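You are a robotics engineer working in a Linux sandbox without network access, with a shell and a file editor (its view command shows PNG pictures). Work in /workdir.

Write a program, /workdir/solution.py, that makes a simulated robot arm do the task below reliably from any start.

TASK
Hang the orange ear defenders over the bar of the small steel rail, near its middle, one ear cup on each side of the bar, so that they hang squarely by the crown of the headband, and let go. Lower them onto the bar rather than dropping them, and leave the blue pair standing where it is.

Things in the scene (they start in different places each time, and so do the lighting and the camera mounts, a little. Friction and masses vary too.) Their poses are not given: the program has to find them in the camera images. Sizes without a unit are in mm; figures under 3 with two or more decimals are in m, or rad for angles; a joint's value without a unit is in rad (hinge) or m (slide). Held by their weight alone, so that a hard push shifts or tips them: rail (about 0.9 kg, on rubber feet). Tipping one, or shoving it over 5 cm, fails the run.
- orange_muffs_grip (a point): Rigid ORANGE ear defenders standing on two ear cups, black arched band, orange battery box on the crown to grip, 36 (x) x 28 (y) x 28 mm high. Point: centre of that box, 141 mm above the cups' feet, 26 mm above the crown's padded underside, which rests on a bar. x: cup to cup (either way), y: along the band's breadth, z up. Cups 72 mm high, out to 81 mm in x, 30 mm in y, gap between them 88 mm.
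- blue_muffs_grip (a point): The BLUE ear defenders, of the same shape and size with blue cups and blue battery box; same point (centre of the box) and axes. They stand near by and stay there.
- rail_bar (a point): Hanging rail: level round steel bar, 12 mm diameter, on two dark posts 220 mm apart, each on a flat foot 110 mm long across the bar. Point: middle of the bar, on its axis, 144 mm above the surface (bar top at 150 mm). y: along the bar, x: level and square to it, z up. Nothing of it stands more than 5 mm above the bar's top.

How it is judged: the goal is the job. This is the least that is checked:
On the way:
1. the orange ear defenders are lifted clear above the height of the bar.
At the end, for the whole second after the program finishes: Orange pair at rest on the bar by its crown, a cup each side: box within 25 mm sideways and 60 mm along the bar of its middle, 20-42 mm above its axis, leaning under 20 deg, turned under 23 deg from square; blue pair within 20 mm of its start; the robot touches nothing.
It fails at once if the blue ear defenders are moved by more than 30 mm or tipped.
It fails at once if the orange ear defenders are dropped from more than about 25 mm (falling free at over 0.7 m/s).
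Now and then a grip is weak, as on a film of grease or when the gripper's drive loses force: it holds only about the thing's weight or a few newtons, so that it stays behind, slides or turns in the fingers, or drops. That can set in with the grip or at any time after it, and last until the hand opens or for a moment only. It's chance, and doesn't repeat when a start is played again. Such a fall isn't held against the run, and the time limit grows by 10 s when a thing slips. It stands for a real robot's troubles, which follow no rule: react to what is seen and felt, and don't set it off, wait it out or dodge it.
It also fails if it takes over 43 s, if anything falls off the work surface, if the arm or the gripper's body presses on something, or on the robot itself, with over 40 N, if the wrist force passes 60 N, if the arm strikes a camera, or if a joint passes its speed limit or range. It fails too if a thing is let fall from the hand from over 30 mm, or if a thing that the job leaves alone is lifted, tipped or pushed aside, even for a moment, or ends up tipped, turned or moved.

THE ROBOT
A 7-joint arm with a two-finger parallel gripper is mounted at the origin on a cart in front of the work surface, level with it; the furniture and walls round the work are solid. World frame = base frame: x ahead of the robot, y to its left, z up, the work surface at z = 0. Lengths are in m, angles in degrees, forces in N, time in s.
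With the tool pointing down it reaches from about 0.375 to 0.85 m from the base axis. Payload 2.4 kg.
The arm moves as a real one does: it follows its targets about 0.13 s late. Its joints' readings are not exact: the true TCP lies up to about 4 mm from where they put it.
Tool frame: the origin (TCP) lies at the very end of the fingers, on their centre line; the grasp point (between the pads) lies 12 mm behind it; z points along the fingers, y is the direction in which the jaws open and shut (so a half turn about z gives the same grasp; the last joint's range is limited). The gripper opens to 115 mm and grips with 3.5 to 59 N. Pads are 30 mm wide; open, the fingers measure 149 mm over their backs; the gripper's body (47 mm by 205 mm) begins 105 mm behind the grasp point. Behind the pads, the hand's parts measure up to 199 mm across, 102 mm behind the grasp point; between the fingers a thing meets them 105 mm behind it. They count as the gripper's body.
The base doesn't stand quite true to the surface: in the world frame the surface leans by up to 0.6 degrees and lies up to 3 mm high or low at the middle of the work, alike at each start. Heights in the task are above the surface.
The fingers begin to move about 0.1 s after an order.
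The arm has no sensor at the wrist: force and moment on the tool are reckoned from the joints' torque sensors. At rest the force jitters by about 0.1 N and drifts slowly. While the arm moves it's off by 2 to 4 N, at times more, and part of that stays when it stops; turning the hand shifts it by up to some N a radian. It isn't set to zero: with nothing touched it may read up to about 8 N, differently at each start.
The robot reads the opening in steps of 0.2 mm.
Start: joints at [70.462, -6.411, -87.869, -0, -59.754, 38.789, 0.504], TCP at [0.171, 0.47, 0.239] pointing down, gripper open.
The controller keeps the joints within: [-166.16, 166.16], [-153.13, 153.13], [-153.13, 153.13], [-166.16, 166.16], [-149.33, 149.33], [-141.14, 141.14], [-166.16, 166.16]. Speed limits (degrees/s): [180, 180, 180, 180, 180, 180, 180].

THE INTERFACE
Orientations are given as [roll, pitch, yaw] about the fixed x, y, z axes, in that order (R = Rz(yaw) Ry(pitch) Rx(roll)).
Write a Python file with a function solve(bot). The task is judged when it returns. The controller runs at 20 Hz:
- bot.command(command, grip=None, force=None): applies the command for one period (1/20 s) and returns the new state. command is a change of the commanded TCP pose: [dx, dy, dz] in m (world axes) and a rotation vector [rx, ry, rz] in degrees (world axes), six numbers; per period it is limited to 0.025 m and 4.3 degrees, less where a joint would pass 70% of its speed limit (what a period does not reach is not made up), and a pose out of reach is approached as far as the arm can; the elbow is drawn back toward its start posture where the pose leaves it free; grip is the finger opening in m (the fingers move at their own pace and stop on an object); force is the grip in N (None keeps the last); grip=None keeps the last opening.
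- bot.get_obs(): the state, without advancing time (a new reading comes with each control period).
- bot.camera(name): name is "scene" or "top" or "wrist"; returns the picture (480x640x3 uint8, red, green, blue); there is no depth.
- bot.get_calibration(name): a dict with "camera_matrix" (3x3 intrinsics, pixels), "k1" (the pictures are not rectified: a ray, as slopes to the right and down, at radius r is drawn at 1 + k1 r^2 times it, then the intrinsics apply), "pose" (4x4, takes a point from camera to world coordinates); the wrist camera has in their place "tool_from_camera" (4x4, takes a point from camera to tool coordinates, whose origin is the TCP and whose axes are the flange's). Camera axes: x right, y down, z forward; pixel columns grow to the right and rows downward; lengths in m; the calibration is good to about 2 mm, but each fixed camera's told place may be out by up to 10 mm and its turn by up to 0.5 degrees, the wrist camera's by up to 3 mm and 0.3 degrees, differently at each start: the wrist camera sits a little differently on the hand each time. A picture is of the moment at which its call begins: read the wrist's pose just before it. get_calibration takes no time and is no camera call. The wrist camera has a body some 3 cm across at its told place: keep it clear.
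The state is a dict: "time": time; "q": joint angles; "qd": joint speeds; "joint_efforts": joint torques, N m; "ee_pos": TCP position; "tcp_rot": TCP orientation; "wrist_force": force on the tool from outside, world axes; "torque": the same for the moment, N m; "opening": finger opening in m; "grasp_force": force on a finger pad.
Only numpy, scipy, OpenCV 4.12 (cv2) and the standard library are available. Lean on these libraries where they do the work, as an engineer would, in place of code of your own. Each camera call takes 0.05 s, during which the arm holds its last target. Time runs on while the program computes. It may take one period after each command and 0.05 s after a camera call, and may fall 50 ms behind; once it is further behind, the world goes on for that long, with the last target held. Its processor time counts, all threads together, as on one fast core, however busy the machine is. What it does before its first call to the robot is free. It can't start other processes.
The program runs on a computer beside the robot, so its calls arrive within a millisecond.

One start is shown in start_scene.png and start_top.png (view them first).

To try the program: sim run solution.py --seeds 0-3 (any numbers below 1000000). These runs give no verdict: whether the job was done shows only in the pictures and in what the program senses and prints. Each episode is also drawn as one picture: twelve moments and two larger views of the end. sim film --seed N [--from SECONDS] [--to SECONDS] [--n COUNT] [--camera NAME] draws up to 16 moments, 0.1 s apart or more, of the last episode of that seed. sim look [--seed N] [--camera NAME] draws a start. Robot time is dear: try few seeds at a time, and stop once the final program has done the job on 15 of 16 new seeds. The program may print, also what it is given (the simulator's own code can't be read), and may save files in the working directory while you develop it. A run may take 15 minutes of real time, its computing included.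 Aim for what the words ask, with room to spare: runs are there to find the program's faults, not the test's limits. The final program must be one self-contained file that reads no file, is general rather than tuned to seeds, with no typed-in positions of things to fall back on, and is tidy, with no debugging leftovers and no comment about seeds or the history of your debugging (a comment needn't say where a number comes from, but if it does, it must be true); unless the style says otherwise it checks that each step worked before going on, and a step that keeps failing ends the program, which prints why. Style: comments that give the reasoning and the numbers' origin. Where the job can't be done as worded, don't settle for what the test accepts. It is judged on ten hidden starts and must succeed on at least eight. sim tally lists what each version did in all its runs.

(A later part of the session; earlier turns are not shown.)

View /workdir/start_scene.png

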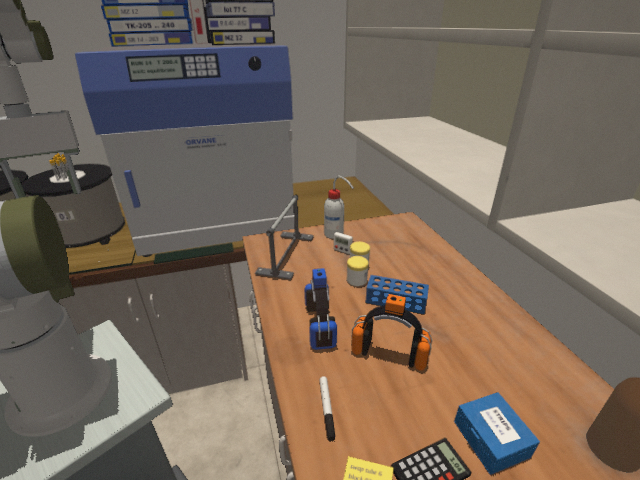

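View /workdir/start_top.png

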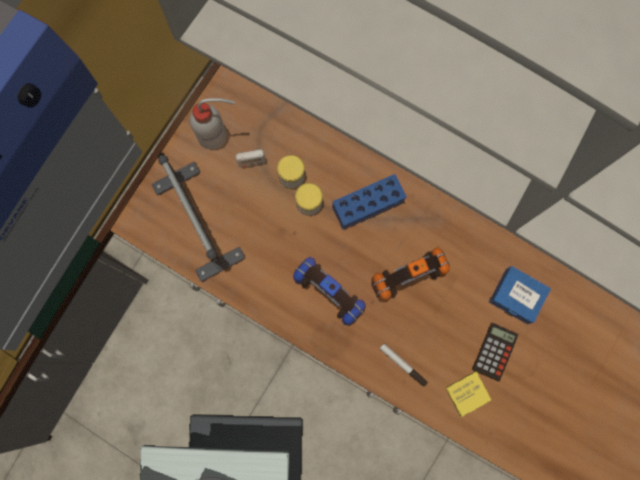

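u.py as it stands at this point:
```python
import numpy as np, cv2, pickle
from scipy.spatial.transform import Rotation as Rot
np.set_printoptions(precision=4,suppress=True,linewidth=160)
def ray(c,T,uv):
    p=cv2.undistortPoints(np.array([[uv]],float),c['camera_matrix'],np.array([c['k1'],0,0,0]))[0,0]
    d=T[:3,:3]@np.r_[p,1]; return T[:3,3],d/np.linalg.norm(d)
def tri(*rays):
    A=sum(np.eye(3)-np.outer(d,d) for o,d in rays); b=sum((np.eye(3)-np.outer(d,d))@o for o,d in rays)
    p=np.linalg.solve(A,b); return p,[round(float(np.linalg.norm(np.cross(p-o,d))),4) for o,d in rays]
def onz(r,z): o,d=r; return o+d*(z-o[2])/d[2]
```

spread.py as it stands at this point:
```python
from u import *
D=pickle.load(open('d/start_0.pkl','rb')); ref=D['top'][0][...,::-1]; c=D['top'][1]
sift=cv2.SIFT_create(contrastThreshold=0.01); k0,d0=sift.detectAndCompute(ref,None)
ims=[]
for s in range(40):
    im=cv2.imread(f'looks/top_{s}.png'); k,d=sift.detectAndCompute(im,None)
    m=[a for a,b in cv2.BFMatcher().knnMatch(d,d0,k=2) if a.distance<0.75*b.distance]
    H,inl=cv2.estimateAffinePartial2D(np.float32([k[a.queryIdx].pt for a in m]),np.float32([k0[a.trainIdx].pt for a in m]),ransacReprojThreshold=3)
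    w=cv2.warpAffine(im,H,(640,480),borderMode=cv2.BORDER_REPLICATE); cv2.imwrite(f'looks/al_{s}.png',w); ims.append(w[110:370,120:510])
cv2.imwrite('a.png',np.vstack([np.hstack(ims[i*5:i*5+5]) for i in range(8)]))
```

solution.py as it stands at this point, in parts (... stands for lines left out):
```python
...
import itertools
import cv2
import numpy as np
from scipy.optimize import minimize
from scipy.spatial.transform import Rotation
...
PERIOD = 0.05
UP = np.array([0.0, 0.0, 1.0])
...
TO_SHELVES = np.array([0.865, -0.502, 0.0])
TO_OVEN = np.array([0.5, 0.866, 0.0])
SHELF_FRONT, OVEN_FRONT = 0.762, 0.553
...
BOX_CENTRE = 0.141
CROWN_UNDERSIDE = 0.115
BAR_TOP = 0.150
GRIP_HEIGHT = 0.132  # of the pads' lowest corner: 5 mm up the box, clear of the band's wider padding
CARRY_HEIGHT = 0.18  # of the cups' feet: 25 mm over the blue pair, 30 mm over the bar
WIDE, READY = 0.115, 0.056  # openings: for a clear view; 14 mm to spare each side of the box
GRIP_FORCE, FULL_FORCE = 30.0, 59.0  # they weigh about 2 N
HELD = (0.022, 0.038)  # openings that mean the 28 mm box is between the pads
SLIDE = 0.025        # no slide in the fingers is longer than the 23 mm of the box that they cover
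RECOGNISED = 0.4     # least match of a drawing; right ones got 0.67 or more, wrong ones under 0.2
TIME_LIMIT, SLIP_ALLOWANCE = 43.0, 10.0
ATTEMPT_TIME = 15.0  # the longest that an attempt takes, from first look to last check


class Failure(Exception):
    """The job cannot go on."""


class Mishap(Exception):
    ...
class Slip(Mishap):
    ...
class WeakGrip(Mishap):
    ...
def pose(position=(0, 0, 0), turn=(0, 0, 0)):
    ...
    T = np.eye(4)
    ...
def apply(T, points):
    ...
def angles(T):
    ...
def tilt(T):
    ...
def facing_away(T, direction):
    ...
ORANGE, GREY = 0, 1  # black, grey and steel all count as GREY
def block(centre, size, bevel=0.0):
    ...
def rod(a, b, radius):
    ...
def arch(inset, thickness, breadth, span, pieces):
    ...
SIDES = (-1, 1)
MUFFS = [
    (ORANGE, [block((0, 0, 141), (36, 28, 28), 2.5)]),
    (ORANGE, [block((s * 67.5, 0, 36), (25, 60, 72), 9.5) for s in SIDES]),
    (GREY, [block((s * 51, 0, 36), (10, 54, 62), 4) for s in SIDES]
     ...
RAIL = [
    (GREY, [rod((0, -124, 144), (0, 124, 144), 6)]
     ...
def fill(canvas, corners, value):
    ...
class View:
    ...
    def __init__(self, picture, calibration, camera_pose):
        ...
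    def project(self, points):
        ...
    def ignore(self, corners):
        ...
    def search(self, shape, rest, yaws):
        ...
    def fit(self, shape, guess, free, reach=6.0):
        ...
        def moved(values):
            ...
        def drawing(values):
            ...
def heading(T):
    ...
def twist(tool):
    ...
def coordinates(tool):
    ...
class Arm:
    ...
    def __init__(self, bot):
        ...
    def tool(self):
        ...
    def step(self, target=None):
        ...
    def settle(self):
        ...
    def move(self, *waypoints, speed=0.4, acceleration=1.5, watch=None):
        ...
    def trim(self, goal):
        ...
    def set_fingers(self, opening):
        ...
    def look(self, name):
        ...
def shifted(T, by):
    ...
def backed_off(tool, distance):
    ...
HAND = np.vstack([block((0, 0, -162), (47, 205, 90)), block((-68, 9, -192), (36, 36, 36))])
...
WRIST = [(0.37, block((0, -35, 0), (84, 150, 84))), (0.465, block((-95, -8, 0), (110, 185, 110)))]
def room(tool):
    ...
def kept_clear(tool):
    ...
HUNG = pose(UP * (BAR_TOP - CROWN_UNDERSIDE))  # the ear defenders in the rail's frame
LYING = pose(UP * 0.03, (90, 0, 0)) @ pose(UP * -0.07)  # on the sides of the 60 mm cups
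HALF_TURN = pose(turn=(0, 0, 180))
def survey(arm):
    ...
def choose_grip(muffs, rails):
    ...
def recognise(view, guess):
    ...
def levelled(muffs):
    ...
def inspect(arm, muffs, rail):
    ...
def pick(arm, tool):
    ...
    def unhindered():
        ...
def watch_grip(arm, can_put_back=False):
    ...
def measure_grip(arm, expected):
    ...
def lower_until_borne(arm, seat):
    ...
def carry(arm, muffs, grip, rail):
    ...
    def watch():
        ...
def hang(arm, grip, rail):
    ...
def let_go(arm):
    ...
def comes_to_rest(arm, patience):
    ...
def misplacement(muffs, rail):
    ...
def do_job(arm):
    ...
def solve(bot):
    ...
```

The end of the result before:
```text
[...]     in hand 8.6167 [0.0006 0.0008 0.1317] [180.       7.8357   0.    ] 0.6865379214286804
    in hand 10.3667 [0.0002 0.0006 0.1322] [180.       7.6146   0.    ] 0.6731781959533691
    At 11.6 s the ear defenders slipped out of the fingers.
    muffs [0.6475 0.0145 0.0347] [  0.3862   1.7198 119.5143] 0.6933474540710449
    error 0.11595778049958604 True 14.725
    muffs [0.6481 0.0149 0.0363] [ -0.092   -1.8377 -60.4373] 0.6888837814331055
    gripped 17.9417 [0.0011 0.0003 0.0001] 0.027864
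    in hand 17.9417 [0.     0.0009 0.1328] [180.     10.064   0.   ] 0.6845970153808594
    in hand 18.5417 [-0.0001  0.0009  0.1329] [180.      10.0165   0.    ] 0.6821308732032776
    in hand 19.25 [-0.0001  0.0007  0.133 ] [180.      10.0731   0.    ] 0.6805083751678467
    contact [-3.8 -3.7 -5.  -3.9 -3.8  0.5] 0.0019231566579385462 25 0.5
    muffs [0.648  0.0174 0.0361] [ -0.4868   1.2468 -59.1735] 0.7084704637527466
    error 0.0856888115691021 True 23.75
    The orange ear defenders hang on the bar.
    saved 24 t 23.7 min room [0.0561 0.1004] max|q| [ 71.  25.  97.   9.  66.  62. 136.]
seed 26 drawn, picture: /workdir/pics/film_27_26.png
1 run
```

```bash
cd /workdir; python3 - <<'E'
import re
s=open('solution.py').read()
def rep(a,b):
    global s
    assert a in s,a
    s=s.replace(a,b)
s=re.sub(r' *print\("(rail|muffs|gripped|in hand|contact|error|hangs)",.*\n','',s)
rep("ATTEMPT_TIME = 15.0  # the longest that an attempt takes, from first look to last check","ATTEMPT_TIME = 12.5  # about what an attempt takes, from the first look to the last check")
open('solution.py','w').write(s)
E
cat > t8.py <<'E'
from u import *
import solution as S
D=pickle.load(open('d/start_0.pkl','rb')); c=D['top'][1]
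for s in range(0,40,2):
    v=S.View(cv2.imread(f'looks/al_{s}.png')[...,::-1],c,c['pose'])
    try:
        m=S.recognise(v,S.pose((.6,-.05,0))); print(s,None if m is None else (m[:3,3].round(3),S.angles(m).round()))
    except S.Failure as e: print(s,e)
E
python3 t8.py; cat solution.py; awk 'length>105' solution.py
```

```text
0 (array([ 0.511, -0.399,  0.003]), array([ 0.,  1., -4.]))
2 (array([ 0.493, -0.414,  0.003]), array([ 1., -0., 95.]))
4 (array([ 0.533, -0.422,  0.005]), array([  0.,  -0., 109.]))
6 (array([ 0.545, -0.199,  0.006]), array([  1.,  -0., 128.]))
8 (array([ 0.536, -0.22 ,  0.006]), array([  0.,  -1., 132.]))
10 (array([ 0.504, -0.397,  0.004]), array([-1.,  1.,  9.]))
12 (array([ 0.539, -0.401, -0.002]), array([  0.,  -0., 102.]))
14 (array([ 0.519, -0.205,  0.   ]), array([  1.,  -2., 174.]))
16 (array([ 0.478, -0.405,  0.005]), array([-0.,  1., 10.]))
18 (array([ 0.542, -0.206,  0.003]), array([  1.,  -1., 157.]))
20 (array([ 0.496, -0.243,  0.   ]), array([ 0.,  0., 27.]))
22 (array([ 0.5  , -0.174,  0.003]), array([-0.,  1.,  9.]))
24 None
26 (array([ 0.534, -0.202, -0.   ]), array([  1.,   0., 108.]))
28 (array([ 0.512, -0.408,  0.004]), array([ 0.,  2., 22.]))
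30 (array([ 0.531, -0.185, -0.002]), array([  1.,   0., 101.]))
32 (array([ 0.52 , -0.176,  0.004]), array([  0.,  -1., 169.]))
34 (array([ 0.504, -0.189, -0.001]), array([-1.,  0., 16.]))
36 (array([ 0.492, -0.45 ,  0.003]), array([-0.,  1., 13.]))
38 (array([ 0.539, -0.245,  0.003]), array([  2.,  -1., 147.]))
"""Hang the orange ear defenders over the bar of the rail.

The top camera finds rail and ear defenders to a centimetre or two. The wrist camera then
measures both by matching a drawn model to its picture; as both are seen from much the same
place on the hand, most of that camera's mounting error cancels when one is put on the other.
Units are m, degrees, N and s; the shapes' sizes are in mm.
"""
import itertools

import cv2
import numpy as np
from scipy.optimize import minimize
from scipy.spatial.transform import Rotation

cv2.setNumThreads(1)  # all threads' time is charged, so more of them gain nothing

PERIOD = 0.05
UP = np.array([0.0, 0.0, 1.0])

# The fixed furniture, triangulated from the two fixed cameras: level unit vectors from the
# robot towards the shelves and the oven, and the distance of the shelves' front from the base.
TO_SHELVES = np.array([0.865, -0.502, 0.0])
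TO_OVEN = np.array([0.5, 0.866, 0.0])
SHELF_FRONT, OVEN_FRONT = 0.762, 0.553

# Heights from the task, in the frames of the two things (origin on the surface below each).
BOX_CENTRE = 0.141
CROWN_UNDERSIDE = 0.115
BAR_TOP = 0.150

GRIP_HEIGHT = 0.132  # of the pads' lowest corner: 5 mm up the box, clear of the band's wider padding
CARRY_HEIGHT = 0.18  # of the cups' feet: 25 mm over the blue pair, 30 mm over the bar
WIDE, READY = 0.115, 0.056  # openings: for a clear view; 14 mm to spare each side of the box
GRIP_FORCE, FULL_FORCE = 30.0, 59.0  # they weigh about 2 N
HELD = (0.022, 0.038)  # openings that mean the 28 mm box is between the pads
SLIDE = 0.025        # no slide in the fingers is longer than the 23 mm of the box that they cover
RECOGNISED = 0.4     # least match of a drawing; right ones got 0.67 or more, wrong ones under 0.2
TIME_LIMIT, SLIP_ALLOWANCE = 43.0, 10.0
ATTEMPT_TIME = 12.5  # about what an attempt takes, from the first look to the last check


class Failure(Exception):
    """The job cannot go on."""


class Mishap(Exception):
    """An attempt went wrong; it can be made again."""


class Slip(Mishap):
    """The ear defenders have left the fingers."""


class WeakGrip(Mishap):
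    """The ear defenders are still in the fingers, but not safely."""


# ---------------------------------------------------------------- geometry

def pose(position=(0, 0, 0), turn=(0, 0, 0)):
    """4x4 transform from a position and [roll, pitch, yaw]."""
    T = np.eye(4)
    T[:3, :3] = Rotation.from_euler("xyz", turn, degrees=True).as_matrix()
    T[:3, 3] = position
    return T


def apply(T, points):
    return np.asarray(points) @ T[:3, :3].T + T[:3, 3]


def angles(T):
    return Rotation.from_matrix(T[:3, :3]).as_euler("xyz", degrees=True)


def tilt(T):
    return np.degrees(np.arccos(np.clip(T[2, 2], -1, 1)))


def facing_away(T, direction):
    """Both things look the same after a half turn: take the one whose x is away from direction."""
    return T if T[:3, 0] @ direction < 0 else T @ pose(turn=(0, 0, 180))


# ---------------------------------------------------------------- shapes

ORANGE, GREY = 0, 1  # black, grey and steel all count as GREY


def block(centre, size, bevel=0.0):
    """Corners of a box whose edges are rounded off by about `bevel`."""
    signs = np.array(list(itertools.product((-1, 1), repeat=3)))
    cuts = bevel * np.vstack([1 - np.eye(3), np.full(3, 0.42)]) if bevel else np.zeros((1, 3))
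    return np.vstack([centre + signs * (np.array(size) / 2 - cut) for cut in cuts]) / 1000


def rod(a, b, radius):
    """Corners of a round rod from a to b, which lies along one of the axes."""
    turn = np.arange(12) * np.pi / 6
    ring = radius * np.c_[np.cos(turn), np.sin(turn)] @ np.eye(3)[np.equal(a, b)]
    return np.vstack([a + ring, b + ring]) / 1000


def arch(inset, thickness, breadth, span, pieces):
    """Convex pieces of a strip that follows the headband's ellipse, `inset` inside it."""
    rims = [[((62 - t) * np.sin(q), y, 69 + (58 - t) * np.cos(q))
             for t in (inset, inset + thickness) for y in (-breadth / 2, breadth / 2)]
            for q in np.radians(np.linspace(-span, span, pieces + 1))]
    return [np.array(p + q) / 1000 for p, q in zip(rims, rims[1:])]


# A shape is a list of (colour, convex parts at about one height). Sizes that the task does not
# give were measured in the camera pictures.
SIDES = (-1, 1)
MUFFS = [
    (ORANGE, [block((0, 0, 141), (36, 28, 28), 2.5)]),
    (ORANGE, [block((s * 67.5, 0, 36), (25, 60, 72), 9.5) for s in SIDES]),
    (GREY, [block((s * 51, 0, 36), (10, 54, 62), 4) for s in SIDES]
     + [block((s * 80.5, 0, 36), (1, 36, 48)) for s in SIDES]),
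    (GREY, arch(0, 5, 24, 80, 6) + arch(6, 6, 34, 42, 2)),
]
RAIL = [
    (GREY, [rod((0, -124, 144), (0, 124, 144), 6)]
     + [block((0, s * 110, 144), (19, 19, 19), 5) for s in SIDES]),
    (GREY, [rod((0, s * 110, 0), (0, s * 110, 144), 7) for s in SIDES]),
    (GREY, [rod((0, -110, 11), (0, 110, 11), 4.5)]
     + [block((0, s * 110, 5.5), (110, 26, 7)) for s in SIDES]),
]


def fill(canvas, corners, value):
    """Draw a convex part, with corners placed to a sixteenth of a pixel."""
    cv2.fillConvexPoly(canvas, cv2.convexHull(np.round(corners * 16).astype(np.int32)), value, shift=4)


# ---------------------------------------------------------------- vision

class View:
    """One picture, as evidence (-1 to 1) at each pixel for ORANGE and for GREY."""

    def __init__(self, picture, calibration, camera_pose):
        self.K, self.k1 = np.array(calibration["camera_matrix"]), calibration["k1"]
        self.from_world = np.linalg.inv(camera_pose)
        # Warmth hardly changes in shadow. The wooden bench (about 0.35) is the reference for
        # the light's colour: orange lies well above it, neutral things about 0.36 below.
        red, green, blue = cv2.split(picture.astype(np.float32))
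        # Where a highlight clips the red, restore it: wood and orange have at least 1.4 x green.
        red = np.where((red > 250) & (green < 240), np.maximum(red, 1.4 * green), red)
        warmth = (red - blue) / (red + blue + 10)
        bench = np.flatnonzero((warmth > 0.15) & (red > 1.15 * green))[::16]
        wood = np.median(warmth.flat[bench])
        orange = (warmth - wood - 0.13) / 0.06
        grey = (0.2 - np.abs(warmth - wood + 0.36)) / 0.1
        # A smeared lens tints black with the wood's colour: let very dark pixels not count against.
        dark = (red < 0.4 * np.median(red.flat[bench])) & (warmth > 0)
        grey[dark] = np.maximum(grey[dark], 0.1)
        self.evidence = np.clip(cv2.merge([orange, grey]), -1, 1)

    def project(self, points):
        p = apply(self.from_world, points)
        slopes = p[..., :2] / np.maximum(p[..., 2:], 0.01)
        r2 = np.minimum((slopes ** 2).sum(-1, keepdims=True), 1.4)  # beyond that, out of view
        return slopes * (1 + self.k1 * r2) * np.diag(self.K)[:2] + self.K[:2, 2]

    def ignore(self, corners):
        """Take no evidence from the pixels that a convex thing covers."""
        fill(self.evidence, self.project(corners), (0, 0))

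    def search(self, shape, rest, yaws):
        """Best place and yaw anywhere in reach for a shape resting as `rest` says."""
        cell, half = 0.004, 36
        xs, ys = np.arange(0.2, 0.9, cell), np.arange(-0.7, 0.4, cell)
        layers = []
        for colour, parts in shape:
            # Redrawn on the plane of these parts, the picture shows them at their true size.
            parts = [apply(rest, part) for part in parts]
            height = np.mean([0.25 * p[:, 2].min() + 0.75 * p[:, 2].max() for p in parts])
            grid = np.stack(np.broadcast_arrays(xs[None, :], ys[:, None], height), -1)
            plan = cv2.remap(cv2.blur(self.evidence[..., colour], (2, 2)),
                             self.project(grid).astype(np.float32), None, cv2.INTER_LINEAR,
                             borderValue=-1)
            # Less its local mean, so that broad grey things such as the floor score nothing.
            layers.append((plan - cv2.blur(plan, (15, 15)), parts))
        found = []
        for yaw in yaws:
            turn, score = pose(turn=(0, 0, yaw)), 0
            for plan, parts in layers:
                stencil = np.zeros((2 * half + 1, 2 * half + 1), np.float32)
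                for part in parts:
                    fill(stencil, apply(turn, part)[:, :2] / cell + half, 1)
                score = score + cv2.filter2D(plan, -1, stencil)
            _, best, _, (i, j) = cv2.minMaxLoc(score)
            found.append((best, xs[i], ys[j], yaw))
        _, x, y, yaw = max(found)
        return pose((x, y, 0), (0, 0, yaw)) @ rest

    def fit(self, shape, guess, free, reach=6.0):
        """Shift and turn a shape until its drawing best matches the picture.

        `free` names what may change: x, y, z (shifts) and X, Y, Z (turns), in its own axes.
        `reach` is the size of the first steps, mm or degrees. Returns the pose and the
        match of the shape's first colour: 1 if every pixel drawn in it agrees, -1 if none does.
        """
        colours = [np.eye(2)[colour].tolist() for colour, group in shape for _ in group]
        parts = [part for _, group in shape for part in group]
        corners = np.vstack(parts)
        ends = np.cumsum([len(part) for part in parts])
        centres = np.array([part.mean(0) for part in parts])
        pivot = centres.mean(0)
        # Work in a window round the guess, at twice the size for finer edges.
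        pixels = self.project(apply(guess, corners))
        low = np.maximum(pixels.min(0).astype(int) - 25, 0)
        high = np.maximum(pixels.max(0).astype(int) + 25, 0)
        window = self.evidence[low[1]:high[1], low[0]:high[0]]
        if window.size == 0:
            return guess, -1.0
        window = cv2.resize(window, None, fx=2, fy=2)
        axes = ["xyzXYZ".index(name) for name in free]

        def moved(values):
            step = np.zeros(6)
            step[axes] = values
            T = pose(pivot + step[:3] / 1000, step[3:])
            T[:3, 3] -= T[:3, :3] @ pivot
            return guess @ T

        def drawing(values):
            T = moved(values)
            drawn = np.split(2 * (self.project(apply(T, corners)) - low) + 0.5, ends[:-1])
            canvas = np.zeros_like(window)
            distance = np.linalg.norm(apply(self.from_world @ T, centres), axis=1)
            for i in np.argsort(-distance):
                fill(canvas, drawn[i], colours[i])
            return canvas

        values = np.zeros(len(axes))
        for size in (reach, 1.5):  # the second start gets the simplex out of a premature stop
            simplex = np.vstack([values, values + size * np.eye(len(axes))])
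            values = minimize(lambda v: -np.einsum("ijk,ijk", drawing(v), window), values,
                              method="Nelder-Mead",
                              options=dict(initial_simplex=simplex, xatol=0.3, fatol=np.inf,
                                           maxfev=40 * len(axes))).x
        colour = shape[0][0]
        votes = np.sign(window[..., colour][drawing(values)[..., colour] > 0])
        return moved(values), float(votes.sum() / max(np.abs(votes).sum(), 1))


# ---------------------------------------------------------------- arm

def heading(T):
    return np.degrees(np.arctan2(T[1, 3], T[0, 3]))


def twist(tool):
    """How far the last joint is from mid-range, at which the tool's x points at the base."""
    return (angles(tool)[2] - heading(tool)) % 360 - 180


def coordinates(tool):
    """[x, y, z, roll, pitch, yaw], unwrapped so that a move never passes the last joint's stop."""
    roll, pitch, _ = angles(tool)
    return np.r_[tool[:3, 3], roll % 360, pitch, heading(tool) - 180 + twist(tool)]


class Arm:
    """Moves the tool smoothly between poses and takes the pictures."""

    def __init__(self, bot):
        self.bot = bot
        self.state = bot.get_obs()
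        self.target = self.tool()
        self.opening, self.force = WIDE, GRIP_FORCE  # the gripper's orders, sent with every step

    def tool(self):
        return pose(self.state["ee_pos"], self.state["tcp_rot"])

    def step(self, target=None):
        target = self.target if target is None else target
        turn = Rotation.from_matrix(target[:3, :3] @ self.target[:3, :3].T).as_rotvec(degrees=True)
        self.state = self.bot.command(np.r_[target[:3, 3] - self.target[:3, 3], turn],
                                      grip=self.opening, force=self.force)
        self.target = target

    def settle(self):
        """Wait, in free space, until the arm stands still, and plan on from where it really is."""
        for count in range(14):
            self.step()
            if count >= 3 and np.abs(self.state["qd"]).max() < 0.5:
                break
        self.target = self.tool()

    def move(self, *waypoints, speed=0.4, acceleration=1.5, watch=None):
        """Minimum-jerk legs; each starts in the last fifth (6% of the way) of the one before."""
        points = [coordinates(T) for T in (self.target, *waypoints)]
        legs, begin, end = [], 0.0, 0.0
        for a, b in zip(points, points[1:]):
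            length, turn = np.linalg.norm((b - a)[:3]), np.linalg.norm((b - a)[3:])
            last_joint = abs(b[5] - a[5] - np.degrees(np.arctan2(b[1], b[0]) - np.arctan2(a[1], a[0])))
            # Such a leg peaks at 1.875 d/t and 5.77 d/t^2. The controller would cut short a turn
            # of the tool above 86 deg/s, or of a joint above 126 deg/s.
            duration = max(1.875 * max(length / speed, turn / 82, last_joint / 100),
                           np.sqrt(5.77 * length / acceleration), 0.2)
            begin = end - 0.2 * min(duration, end - begin)
            end = begin + duration
            legs.append((begin, duration, b - a))
        for t in np.arange(PERIOD, end + PERIOD, PERIOD):
< truncated lines 327-330 >
...          point += change * s ** 3 * (10 - 15 * s + 6 * s * s)
            self.step(pose(point[:3], point[3:]))
            if watch:
                watch()

    def trim(self, goal):
        """Take out what friction in the joints leaves after a move; in height it is 2 mm of play."""
        self.settle()
        for _ in range(2):
            error = goal[:3, 3] - self.target[:3, 3]
            if np.linalg.norm(error[:2]) < 0.0015 and abs(error[2]) < 0.003:
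                return
            self.move(shifted(self.target, 0.7 * error))
            self.settle()

    def set_fingers(self, opening):
        """Order an opening and wait until the fingers have stopped."""
        self.opening, self.force = opening, GRIP_FORCE
        recent = []
        for _ in range(40):
            self.step()
            recent.append(self.state["opening"])
            if len(recent) >= 6 and np.ptp(recent[-3:]) < 0.0005:
                return

    def look(self, name):
        calibration = self.bot.get_calibration(name)
        self.state = self.bot.get_obs()
        picture = self.bot.camera(name)
        if name != "wrist":
            return View(picture, calibration, calibration["pose"])
        view = View(picture, calibration, self.tool() @ calibration["tool_from_camera"])
        # The grey hand must not be taken for part of a thing: blank its body and fingers.
        view.ignore(apply(self.tool(), block((0, 0, -140), (47, 211, 40))))
        for side in SIDES:
            across = side * (500 * self.state["opening"] + 9)
            view.ignore(apply(self.tool(), block((0, across, -55), (36, 22, 116))))
        return view


def shifted(T, by):
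    return pose(by) @ T


def backed_off(tool, distance):
    return tool @ pose((0, 0, -distance))


HAND = np.vstack([block((0, 0, -162), (47, 205, 90)), block((-68, 9, -192), (36, 36, 36))])
# The two wrist housings, measured in the pictures. They keep the arm's heading however the hand
# is turned: (distance behind the TCP, corners along, to the left of and above that heading).
WRIST = [(0.37, block((0, -35, 0), (84, 150, 84))), (0.465, block((-95, -8, 0), (110, 185, 110)))]


def room(tool):
    """Distances from the hand, its camera and the wrist to the shelves' and the oven's fronts."""
    corners = np.vstack([apply(tool, HAND)] + [
        apply(pose(apply(tool, (0, 0, -behind)), (0, 0, heading(tool))), housing)
        for behind, housing in WRIST])
    return SHELF_FRONT - (corners @ TO_SHELVES).max(), OVEN_FRONT - (corners @ TO_OVEN).max()


def kept_clear(tool):
    """The pose drawn back, if need be, to leave 30 mm to the furniture."""
    shelves, oven = room(tool)
    return shifted(tool, -TO_SHELVES * max(0.03 - shelves, 0) - TO_OVEN * max(0.03 - oven, 0))


# ---------------------------------------------------------------- the job

HUNG = pose(UP * (BAR_TOP - CROWN_UNDERSIDE))  # the ear defenders in the rail's frame
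LYING = pose(UP * 0.03, (90, 0, 0)) @ pose(UP * -0.07)  # on the sides of the 60 mm cups
HALF_TURN = pose(turn=(0, 0, 180))


def survey(arm):
    """Find both things, and measure the rail from above on the way to the ear defenders."""
    top = arm.look("top")
    rail = top.search(RAIL, pose(), range(0, 180, 5))
    muffs = top.search(MUFFS, pose(), range(0, 180, 10))
    # Look at the rail with the hand the same way round as it will be when hanging them.
    muffs, _, rail = choose_grip(muffs, (rail, rail @ HALF_TURN))
    # The hand starts beside the oven's corner: draw it back first, so that it can turn on the way.
    route = [shifted(arm.target, -TO_OVEN * 0.05)]
    for _ in range(2):
        # From 45 mm past the bar, the whole rail shows above the fingertips in the wrist picture.
        arm.move(*route, kept_clear(rail @ pose((0.045, 0, 0.27), (180, 0, 0))), speed=0.45)
        arm.settle()
        view = arm.look("wrist")
        guess = view.search(RAIL, pose(), angles(rail)[2] + np.arange(-6, 7, 3))
        rail, match = view.fit(RAIL, guess, "xyZ", 3)
        if match > RECOGNISED:
            return rail, muffs
        route = []
    raise Failure("the rail was not recognised from above")


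def choose_grip(muffs, rails):
    """Which way round to take the ear defenders, the tool's pose in their frame, and which rail pose.

    The hand may lean about the jaw axis, which takes it from the shelves at the pick but towards
    the shelves or the oven at the rail. Room at both comes first, then a short turn on the way.
    """
    choices = []
    for turned, lean, rail in itertools.product((muffs, muffs @ HALF_TURN), range(0, 21, 4), rails):
        corner_drop = 0.015 * np.sin(np.radians(lean))  # the pads are 30 mm wide
        grip = pose(UP * (GRIP_HEIGHT + corner_drop), (180, lean, 0))
        take, leave = turned @ grip, rail @ HUNG @ grip
        if max(abs(twist(take)), abs(twist(leave))) < 150:  # the last joint stops at 166
            squeeze = max(0.04 - min(*room(take), *room(leave)), 0)
            turn = abs(coordinates(take)[5] - coordinates(leave)[5])
            choices.append((10000 * squeeze + turn + abs(lean - 8), turned, grip, rail))
    return min(choices, key=lambda choice: choice[0])[1:]


def recognise(view, guess):
    """The ear defenders' pose, near the guess or else anywhere in view; None if they are not seen."""
    muffs, match = view.fit(MUFFS, view.fit(MUFFS, guess, "xyZ", 10)[0], "xyzXYZ", 3)
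    if match < 0.6:
        for rest, yaws in ((pose(), range(0, 180, 12)), (LYING, range(0, 360, 12))):
            other, its_match = view.fit(MUFFS, view.search(MUFFS, rest, yaws), "xyzXYZ")
            if its_match > match + 0.05:
                muffs, match = other, its_match
    if match < RECOGNISED:
        return None
    if tilt(muffs) > 35:
        # Standing them up would take the hand low and sideways among things that must not move.
        raise Failure("the ear defenders have fallen over, and cannot be gripped from above")
    return muffs


def levelled(muffs):
    """The pose to grip by. A tilt about the jaw axis leaves the box's sides where they are."""
    roll, _, yaw = angles(muffs)
    roll = np.clip(roll, -15, 15) if abs(roll) > 3 else 0  # under 3 degrees is the fit's scatter
    return pose(apply(muffs, UP * BOX_CENTRE), (roll, 0, yaw)) @ pose(-UP * BOX_CENTRE)


def inspect(arm, muffs, rail):
    """Measure the ear defenders from straight above them, the hand already turned to grip."""
    arm.opening = WIDE
    for _ in range(3):
        muffs, grip, _ = choose_grip(levelled(muffs), [rail])
        arm.move(kept_clear(backed_off(muffs @ grip, 0.09)), speed=0.45)
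        arm.settle()
        seen = recognise(arm.look("wrist"), muffs)
        if seen is None:
            continue
        expected, muffs = muffs, levelled(facing_away(seen, -muffs[:3, 0]))
        # More than 35 mm or 14 degrees from where the hand was sent: go there and look again.
        if np.linalg.norm((muffs - expected)[:3, 3]) < 0.035 and muffs[:3, 0] @ expected[:3, 0] > 0.97:
            if min(room(muffs @ grip)) < 0:
                raise Failure("the ear defenders stand too near the furniture for the hand")
            return muffs, grip
    raise Failure("the ear defenders were not recognised from above")


def pick(arm, tool):
    """Come down round the battery box and close the fingers on its two broad sides."""
    resting = arm.state["wrist_force"]

    def unhindered():
        if np.linalg.norm(arm.state["wrist_force"] - resting) > 12:
            raise Mishap("the fingers met something on the way down")

    arm.opening = READY
    arm.move(backed_off(tool, 0.04), tool, speed=0.15, acceleration=0.7, watch=unhindered)
    arm.trim(tool)
    arm.set_fingers(0.0)
    if not HELD[0] < arm.state["opening"] < HELD[1]:
        raise Mishap(f"the fingers closed to {arm.state['opening'] * 1000:.0f} mm, not on the box")


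def watch_grip(arm, can_put_back=False):
    """React to what the fingers feel: to empty pads, or to a drive that has lost its force."""
    if arm.state["opening"] < HELD[0]:
        raise Slip("the ear defenders slipped out of the fingers")
    if arm.state["grasp_force"] < 0.6 * GRIP_FORCE:
        arm.force = FULL_FORCE
        if can_put_back:
            raise WeakGrip("the grip lost its force")


def measure_grip(arm, expected):
    """The tool's pose in the ear defenders' frame as it is now. The pads keep them in one plane."""
    muffs, match = arm.look("wrist").fit(MUFFS, arm.tool() @ np.linalg.inv(expected), "xyzY", 4)
    held = np.linalg.inv(muffs) @ arm.tool()
    arm.step()
    watch_grip(arm)
    return held if match > RECOGNISED else expected


def lower_until_borne(arm, seat):
    """Lower the load, feeling for the support that is expected with the tool at `seat`."""
    forces = [arm.state["wrist_force"][2]]
    # To 12 mm too low at most: a weak grip can give way before the contact is felt.
    while (gap := arm.target[2, 3] - seat[2, 3]) > -0.012:
        # 35 mm/s, then 14 mm/s for the last 10 mm, where the reading scatters by only 1 N.
        descent, threshold = (0.00175, 7.0) if gap > 0.01 else (0.0007, 4.0)
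        arm.step(shifted(arm.target, -UP * descent))
        watch_grip(arm)
        forces.append(arm.state["wrist_force"][2])
        if forces[-1] - np.median(forces[:-1]) > threshold:
            break
    # Stop pressing before the fingers open: undo three steps of lag and 2 mm of the joints' play.
    arm.move(shifted(arm.target, UP * (3 * descent + 0.002)))


def carry(arm, muffs, grip, rail):
    """Lift the ear defenders and take them over the bar, unless the grip proves weak at the outset."""
    start = arm.target

    def watch():
        # While they are still above the place they came from, that is the safest place for them.
        watch_grip(arm, can_put_back=np.linalg.norm((arm.target - start)[:2, 3]) < 0.04)

    # If they already straddle the bar, they need only be lifted off it.
    height = muffs[2, 3] + 0.03 if misplacement(muffs, rail) < 1 else rail[2, 3] + CARRY_HEIGHT
    try:
        before = measure_grip(arm, grip)
        watch()
        arm.move(kept_clear(shifted(start, UP * (height - muffs[2, 3]))), acceleration=0.8, watch=watch)
        change = np.linalg.inv(before) @ measure_grip(arm, before)
        if np.linalg.norm(change[:3, 3]) > 0.004 or tilt(change) > 4:  # the fit scatters by 1 mm
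            raise WeakGrip("the ear defenders slid in the fingers")
        # Briskly: a fall on this stretch is the one that topples them.
        arm.move(rail @ pose(UP * (height - rail[2, 3])) @ grip, speed=0.45, acceleration=1.2, watch=watch)
    except WeakGrip:
        if arm.target[2, 3] > start[2, 3] + SLIDE:
            arm.move(shifted(start, UP * SLIDE), speed=0.25, acceleration=0.8,
                     watch=lambda: watch_grip(arm))
        if arm.target[2, 3] > start[2, 3] + 0.001:
            lower_until_borne(arm, start)
        raise
    arm.settle()


def hang(arm, grip, rail):
    """Lower the crown onto the bar, allowing for any slide or turn in the fingers."""
    held = measure_grip(arm, grip)
    crown = apply(np.linalg.inv(held), UP * CROWN_UNDERSIDE)
    # More than 6 degrees of extra lean could use up the room to the furniture.
    lean = angles(grip)[1] + np.clip(angles(held)[1] - angles(grip)[1], -6, 6)
    seat = rail @ pose(UP * BAR_TOP, (180, lean, 0)) @ pose(-crown)
    # They may yet slide on the way down, so feel for the bar from that much higher.
    arm.move(shifted(seat, UP * (SLIDE + 0.005)), speed=0.25, acceleration=0.8,
             watch=lambda: watch_grip(arm))
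    lower_until_borne(arm, seat)


def let_go(arm):
    """Open the fingers and rise to where the wrist camera sees all round the hand."""
    arm.set_fingers(READY)
    clear = shifted(arm.target, UP * 0.035)
    above = shifted(clear, UP * max(0.25 - clear[2, 3], 0))
    arm.move(clear, kept_clear(above), speed=0.25)
    arm.set_fingers(WIDE)
    arm.settle()


def comes_to_rest(arm, patience):
    """Whether, within `patience`, three pictures 0.2 s apart show the orange parts unmoved."""
    masks, end = [], arm.state["time"] + patience
    while arm.state["time"] < end:
        masks.append(arm.look("wrist").evidence[..., ORANGE] > 0)
        # Eroding removes the flicker of single pixels; 1.5% is a swing of about a quarter degree.
        moved = [cv2.erode((mask ^ masks[-1]).astype(np.uint8), np.ones((1, 3))).sum()
                 for mask in masks[-3:-1]]
        if len(moved) == 2 and max(moved) <= 0.015 * masks[-1].sum():
            return True
        for _ in range(3):
            arm.step()
    return False


def misplacement(muffs, rail):
    """How far they are from hanging squarely at the middle: 1 is about the most the task allows."""
    relative = np.linalg.inv(rail @ HUNG) @ muffs
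    off = apply(relative, UP * BOX_CENTRE) - UP * BOX_CENTRE
    askew = np.degrees(np.arccos(min(abs(relative[0, 0]), 1)))
    # Height is the fit's least sure figure, and need only tell the bar from the bench, 35 mm lower.
    return max(*np.abs(off) / (0.025, 0.06, 0.02), tilt(relative) / 20, askew / 23)


def do_job(arm):
    rail, muffs = survey(arm)
    muffs, grip = inspect(arm, muffs, rail)
    # Both stand on the bench, and the ear defenders' sharp outline gives its height the better.
    rail = shifted(rail, UP * muffs[2, 3])
    deadline = TIME_LIMIT
    while True:
        lowered = False
        try:
            pick(arm, muffs @ grip)
            carry(arm, muffs, grip, rail)
            hang(arm, grip, rail)
            muffs, lowered = rail @ HUNG, True
        except Mishap as mishap:
            print(f"At {arm.state['time']:.1f} s {mishap}.")
            if isinstance(mishap, Slip):
                deadline = TIME_LIMIT + SLIP_ALLOWANCE
        let_go(arm)
        at_rest = comes_to_rest(arm, 2.0)
        seen = recognise(arm.look("wrist"), muffs)
        muffs = seen if seen is not None else recognise(arm.look("top"), muffs)
        if muffs is None:
            raise Failure("the ear defenders are nowhere to be seen")
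        error, time_left = misplacement(muffs, rail), deadline - arm.state["time"]
        if time_left > ATTEMPT_TIME and not (lowered and at_rest and error < 0.3):
            # This includes a pair that fell onto the bar or swings: a new grip puts both right.
            muffs, grip = inspect(arm, muffs, rail)
        elif error > 0.8:
            raise Failure("they do not hang properly, and there is no time for another attempt")
        elif at_rest or comes_to_rest(arm, time_left - 2):
            return
        else:
            raise Failure("they hang on the bar but are still swinging")


def solve(bot):
    try:
        do_job(Arm(bot))
        print("The orange ear defenders hang on the bar.")
    except Failure as failure:
        print(f"Stopped: {failure}.")
        arm.move(rail @ pose(UP * (height - rail[2, 3])) @ grip, speed=0.45, acceleration=1.2, watch=watch)
```

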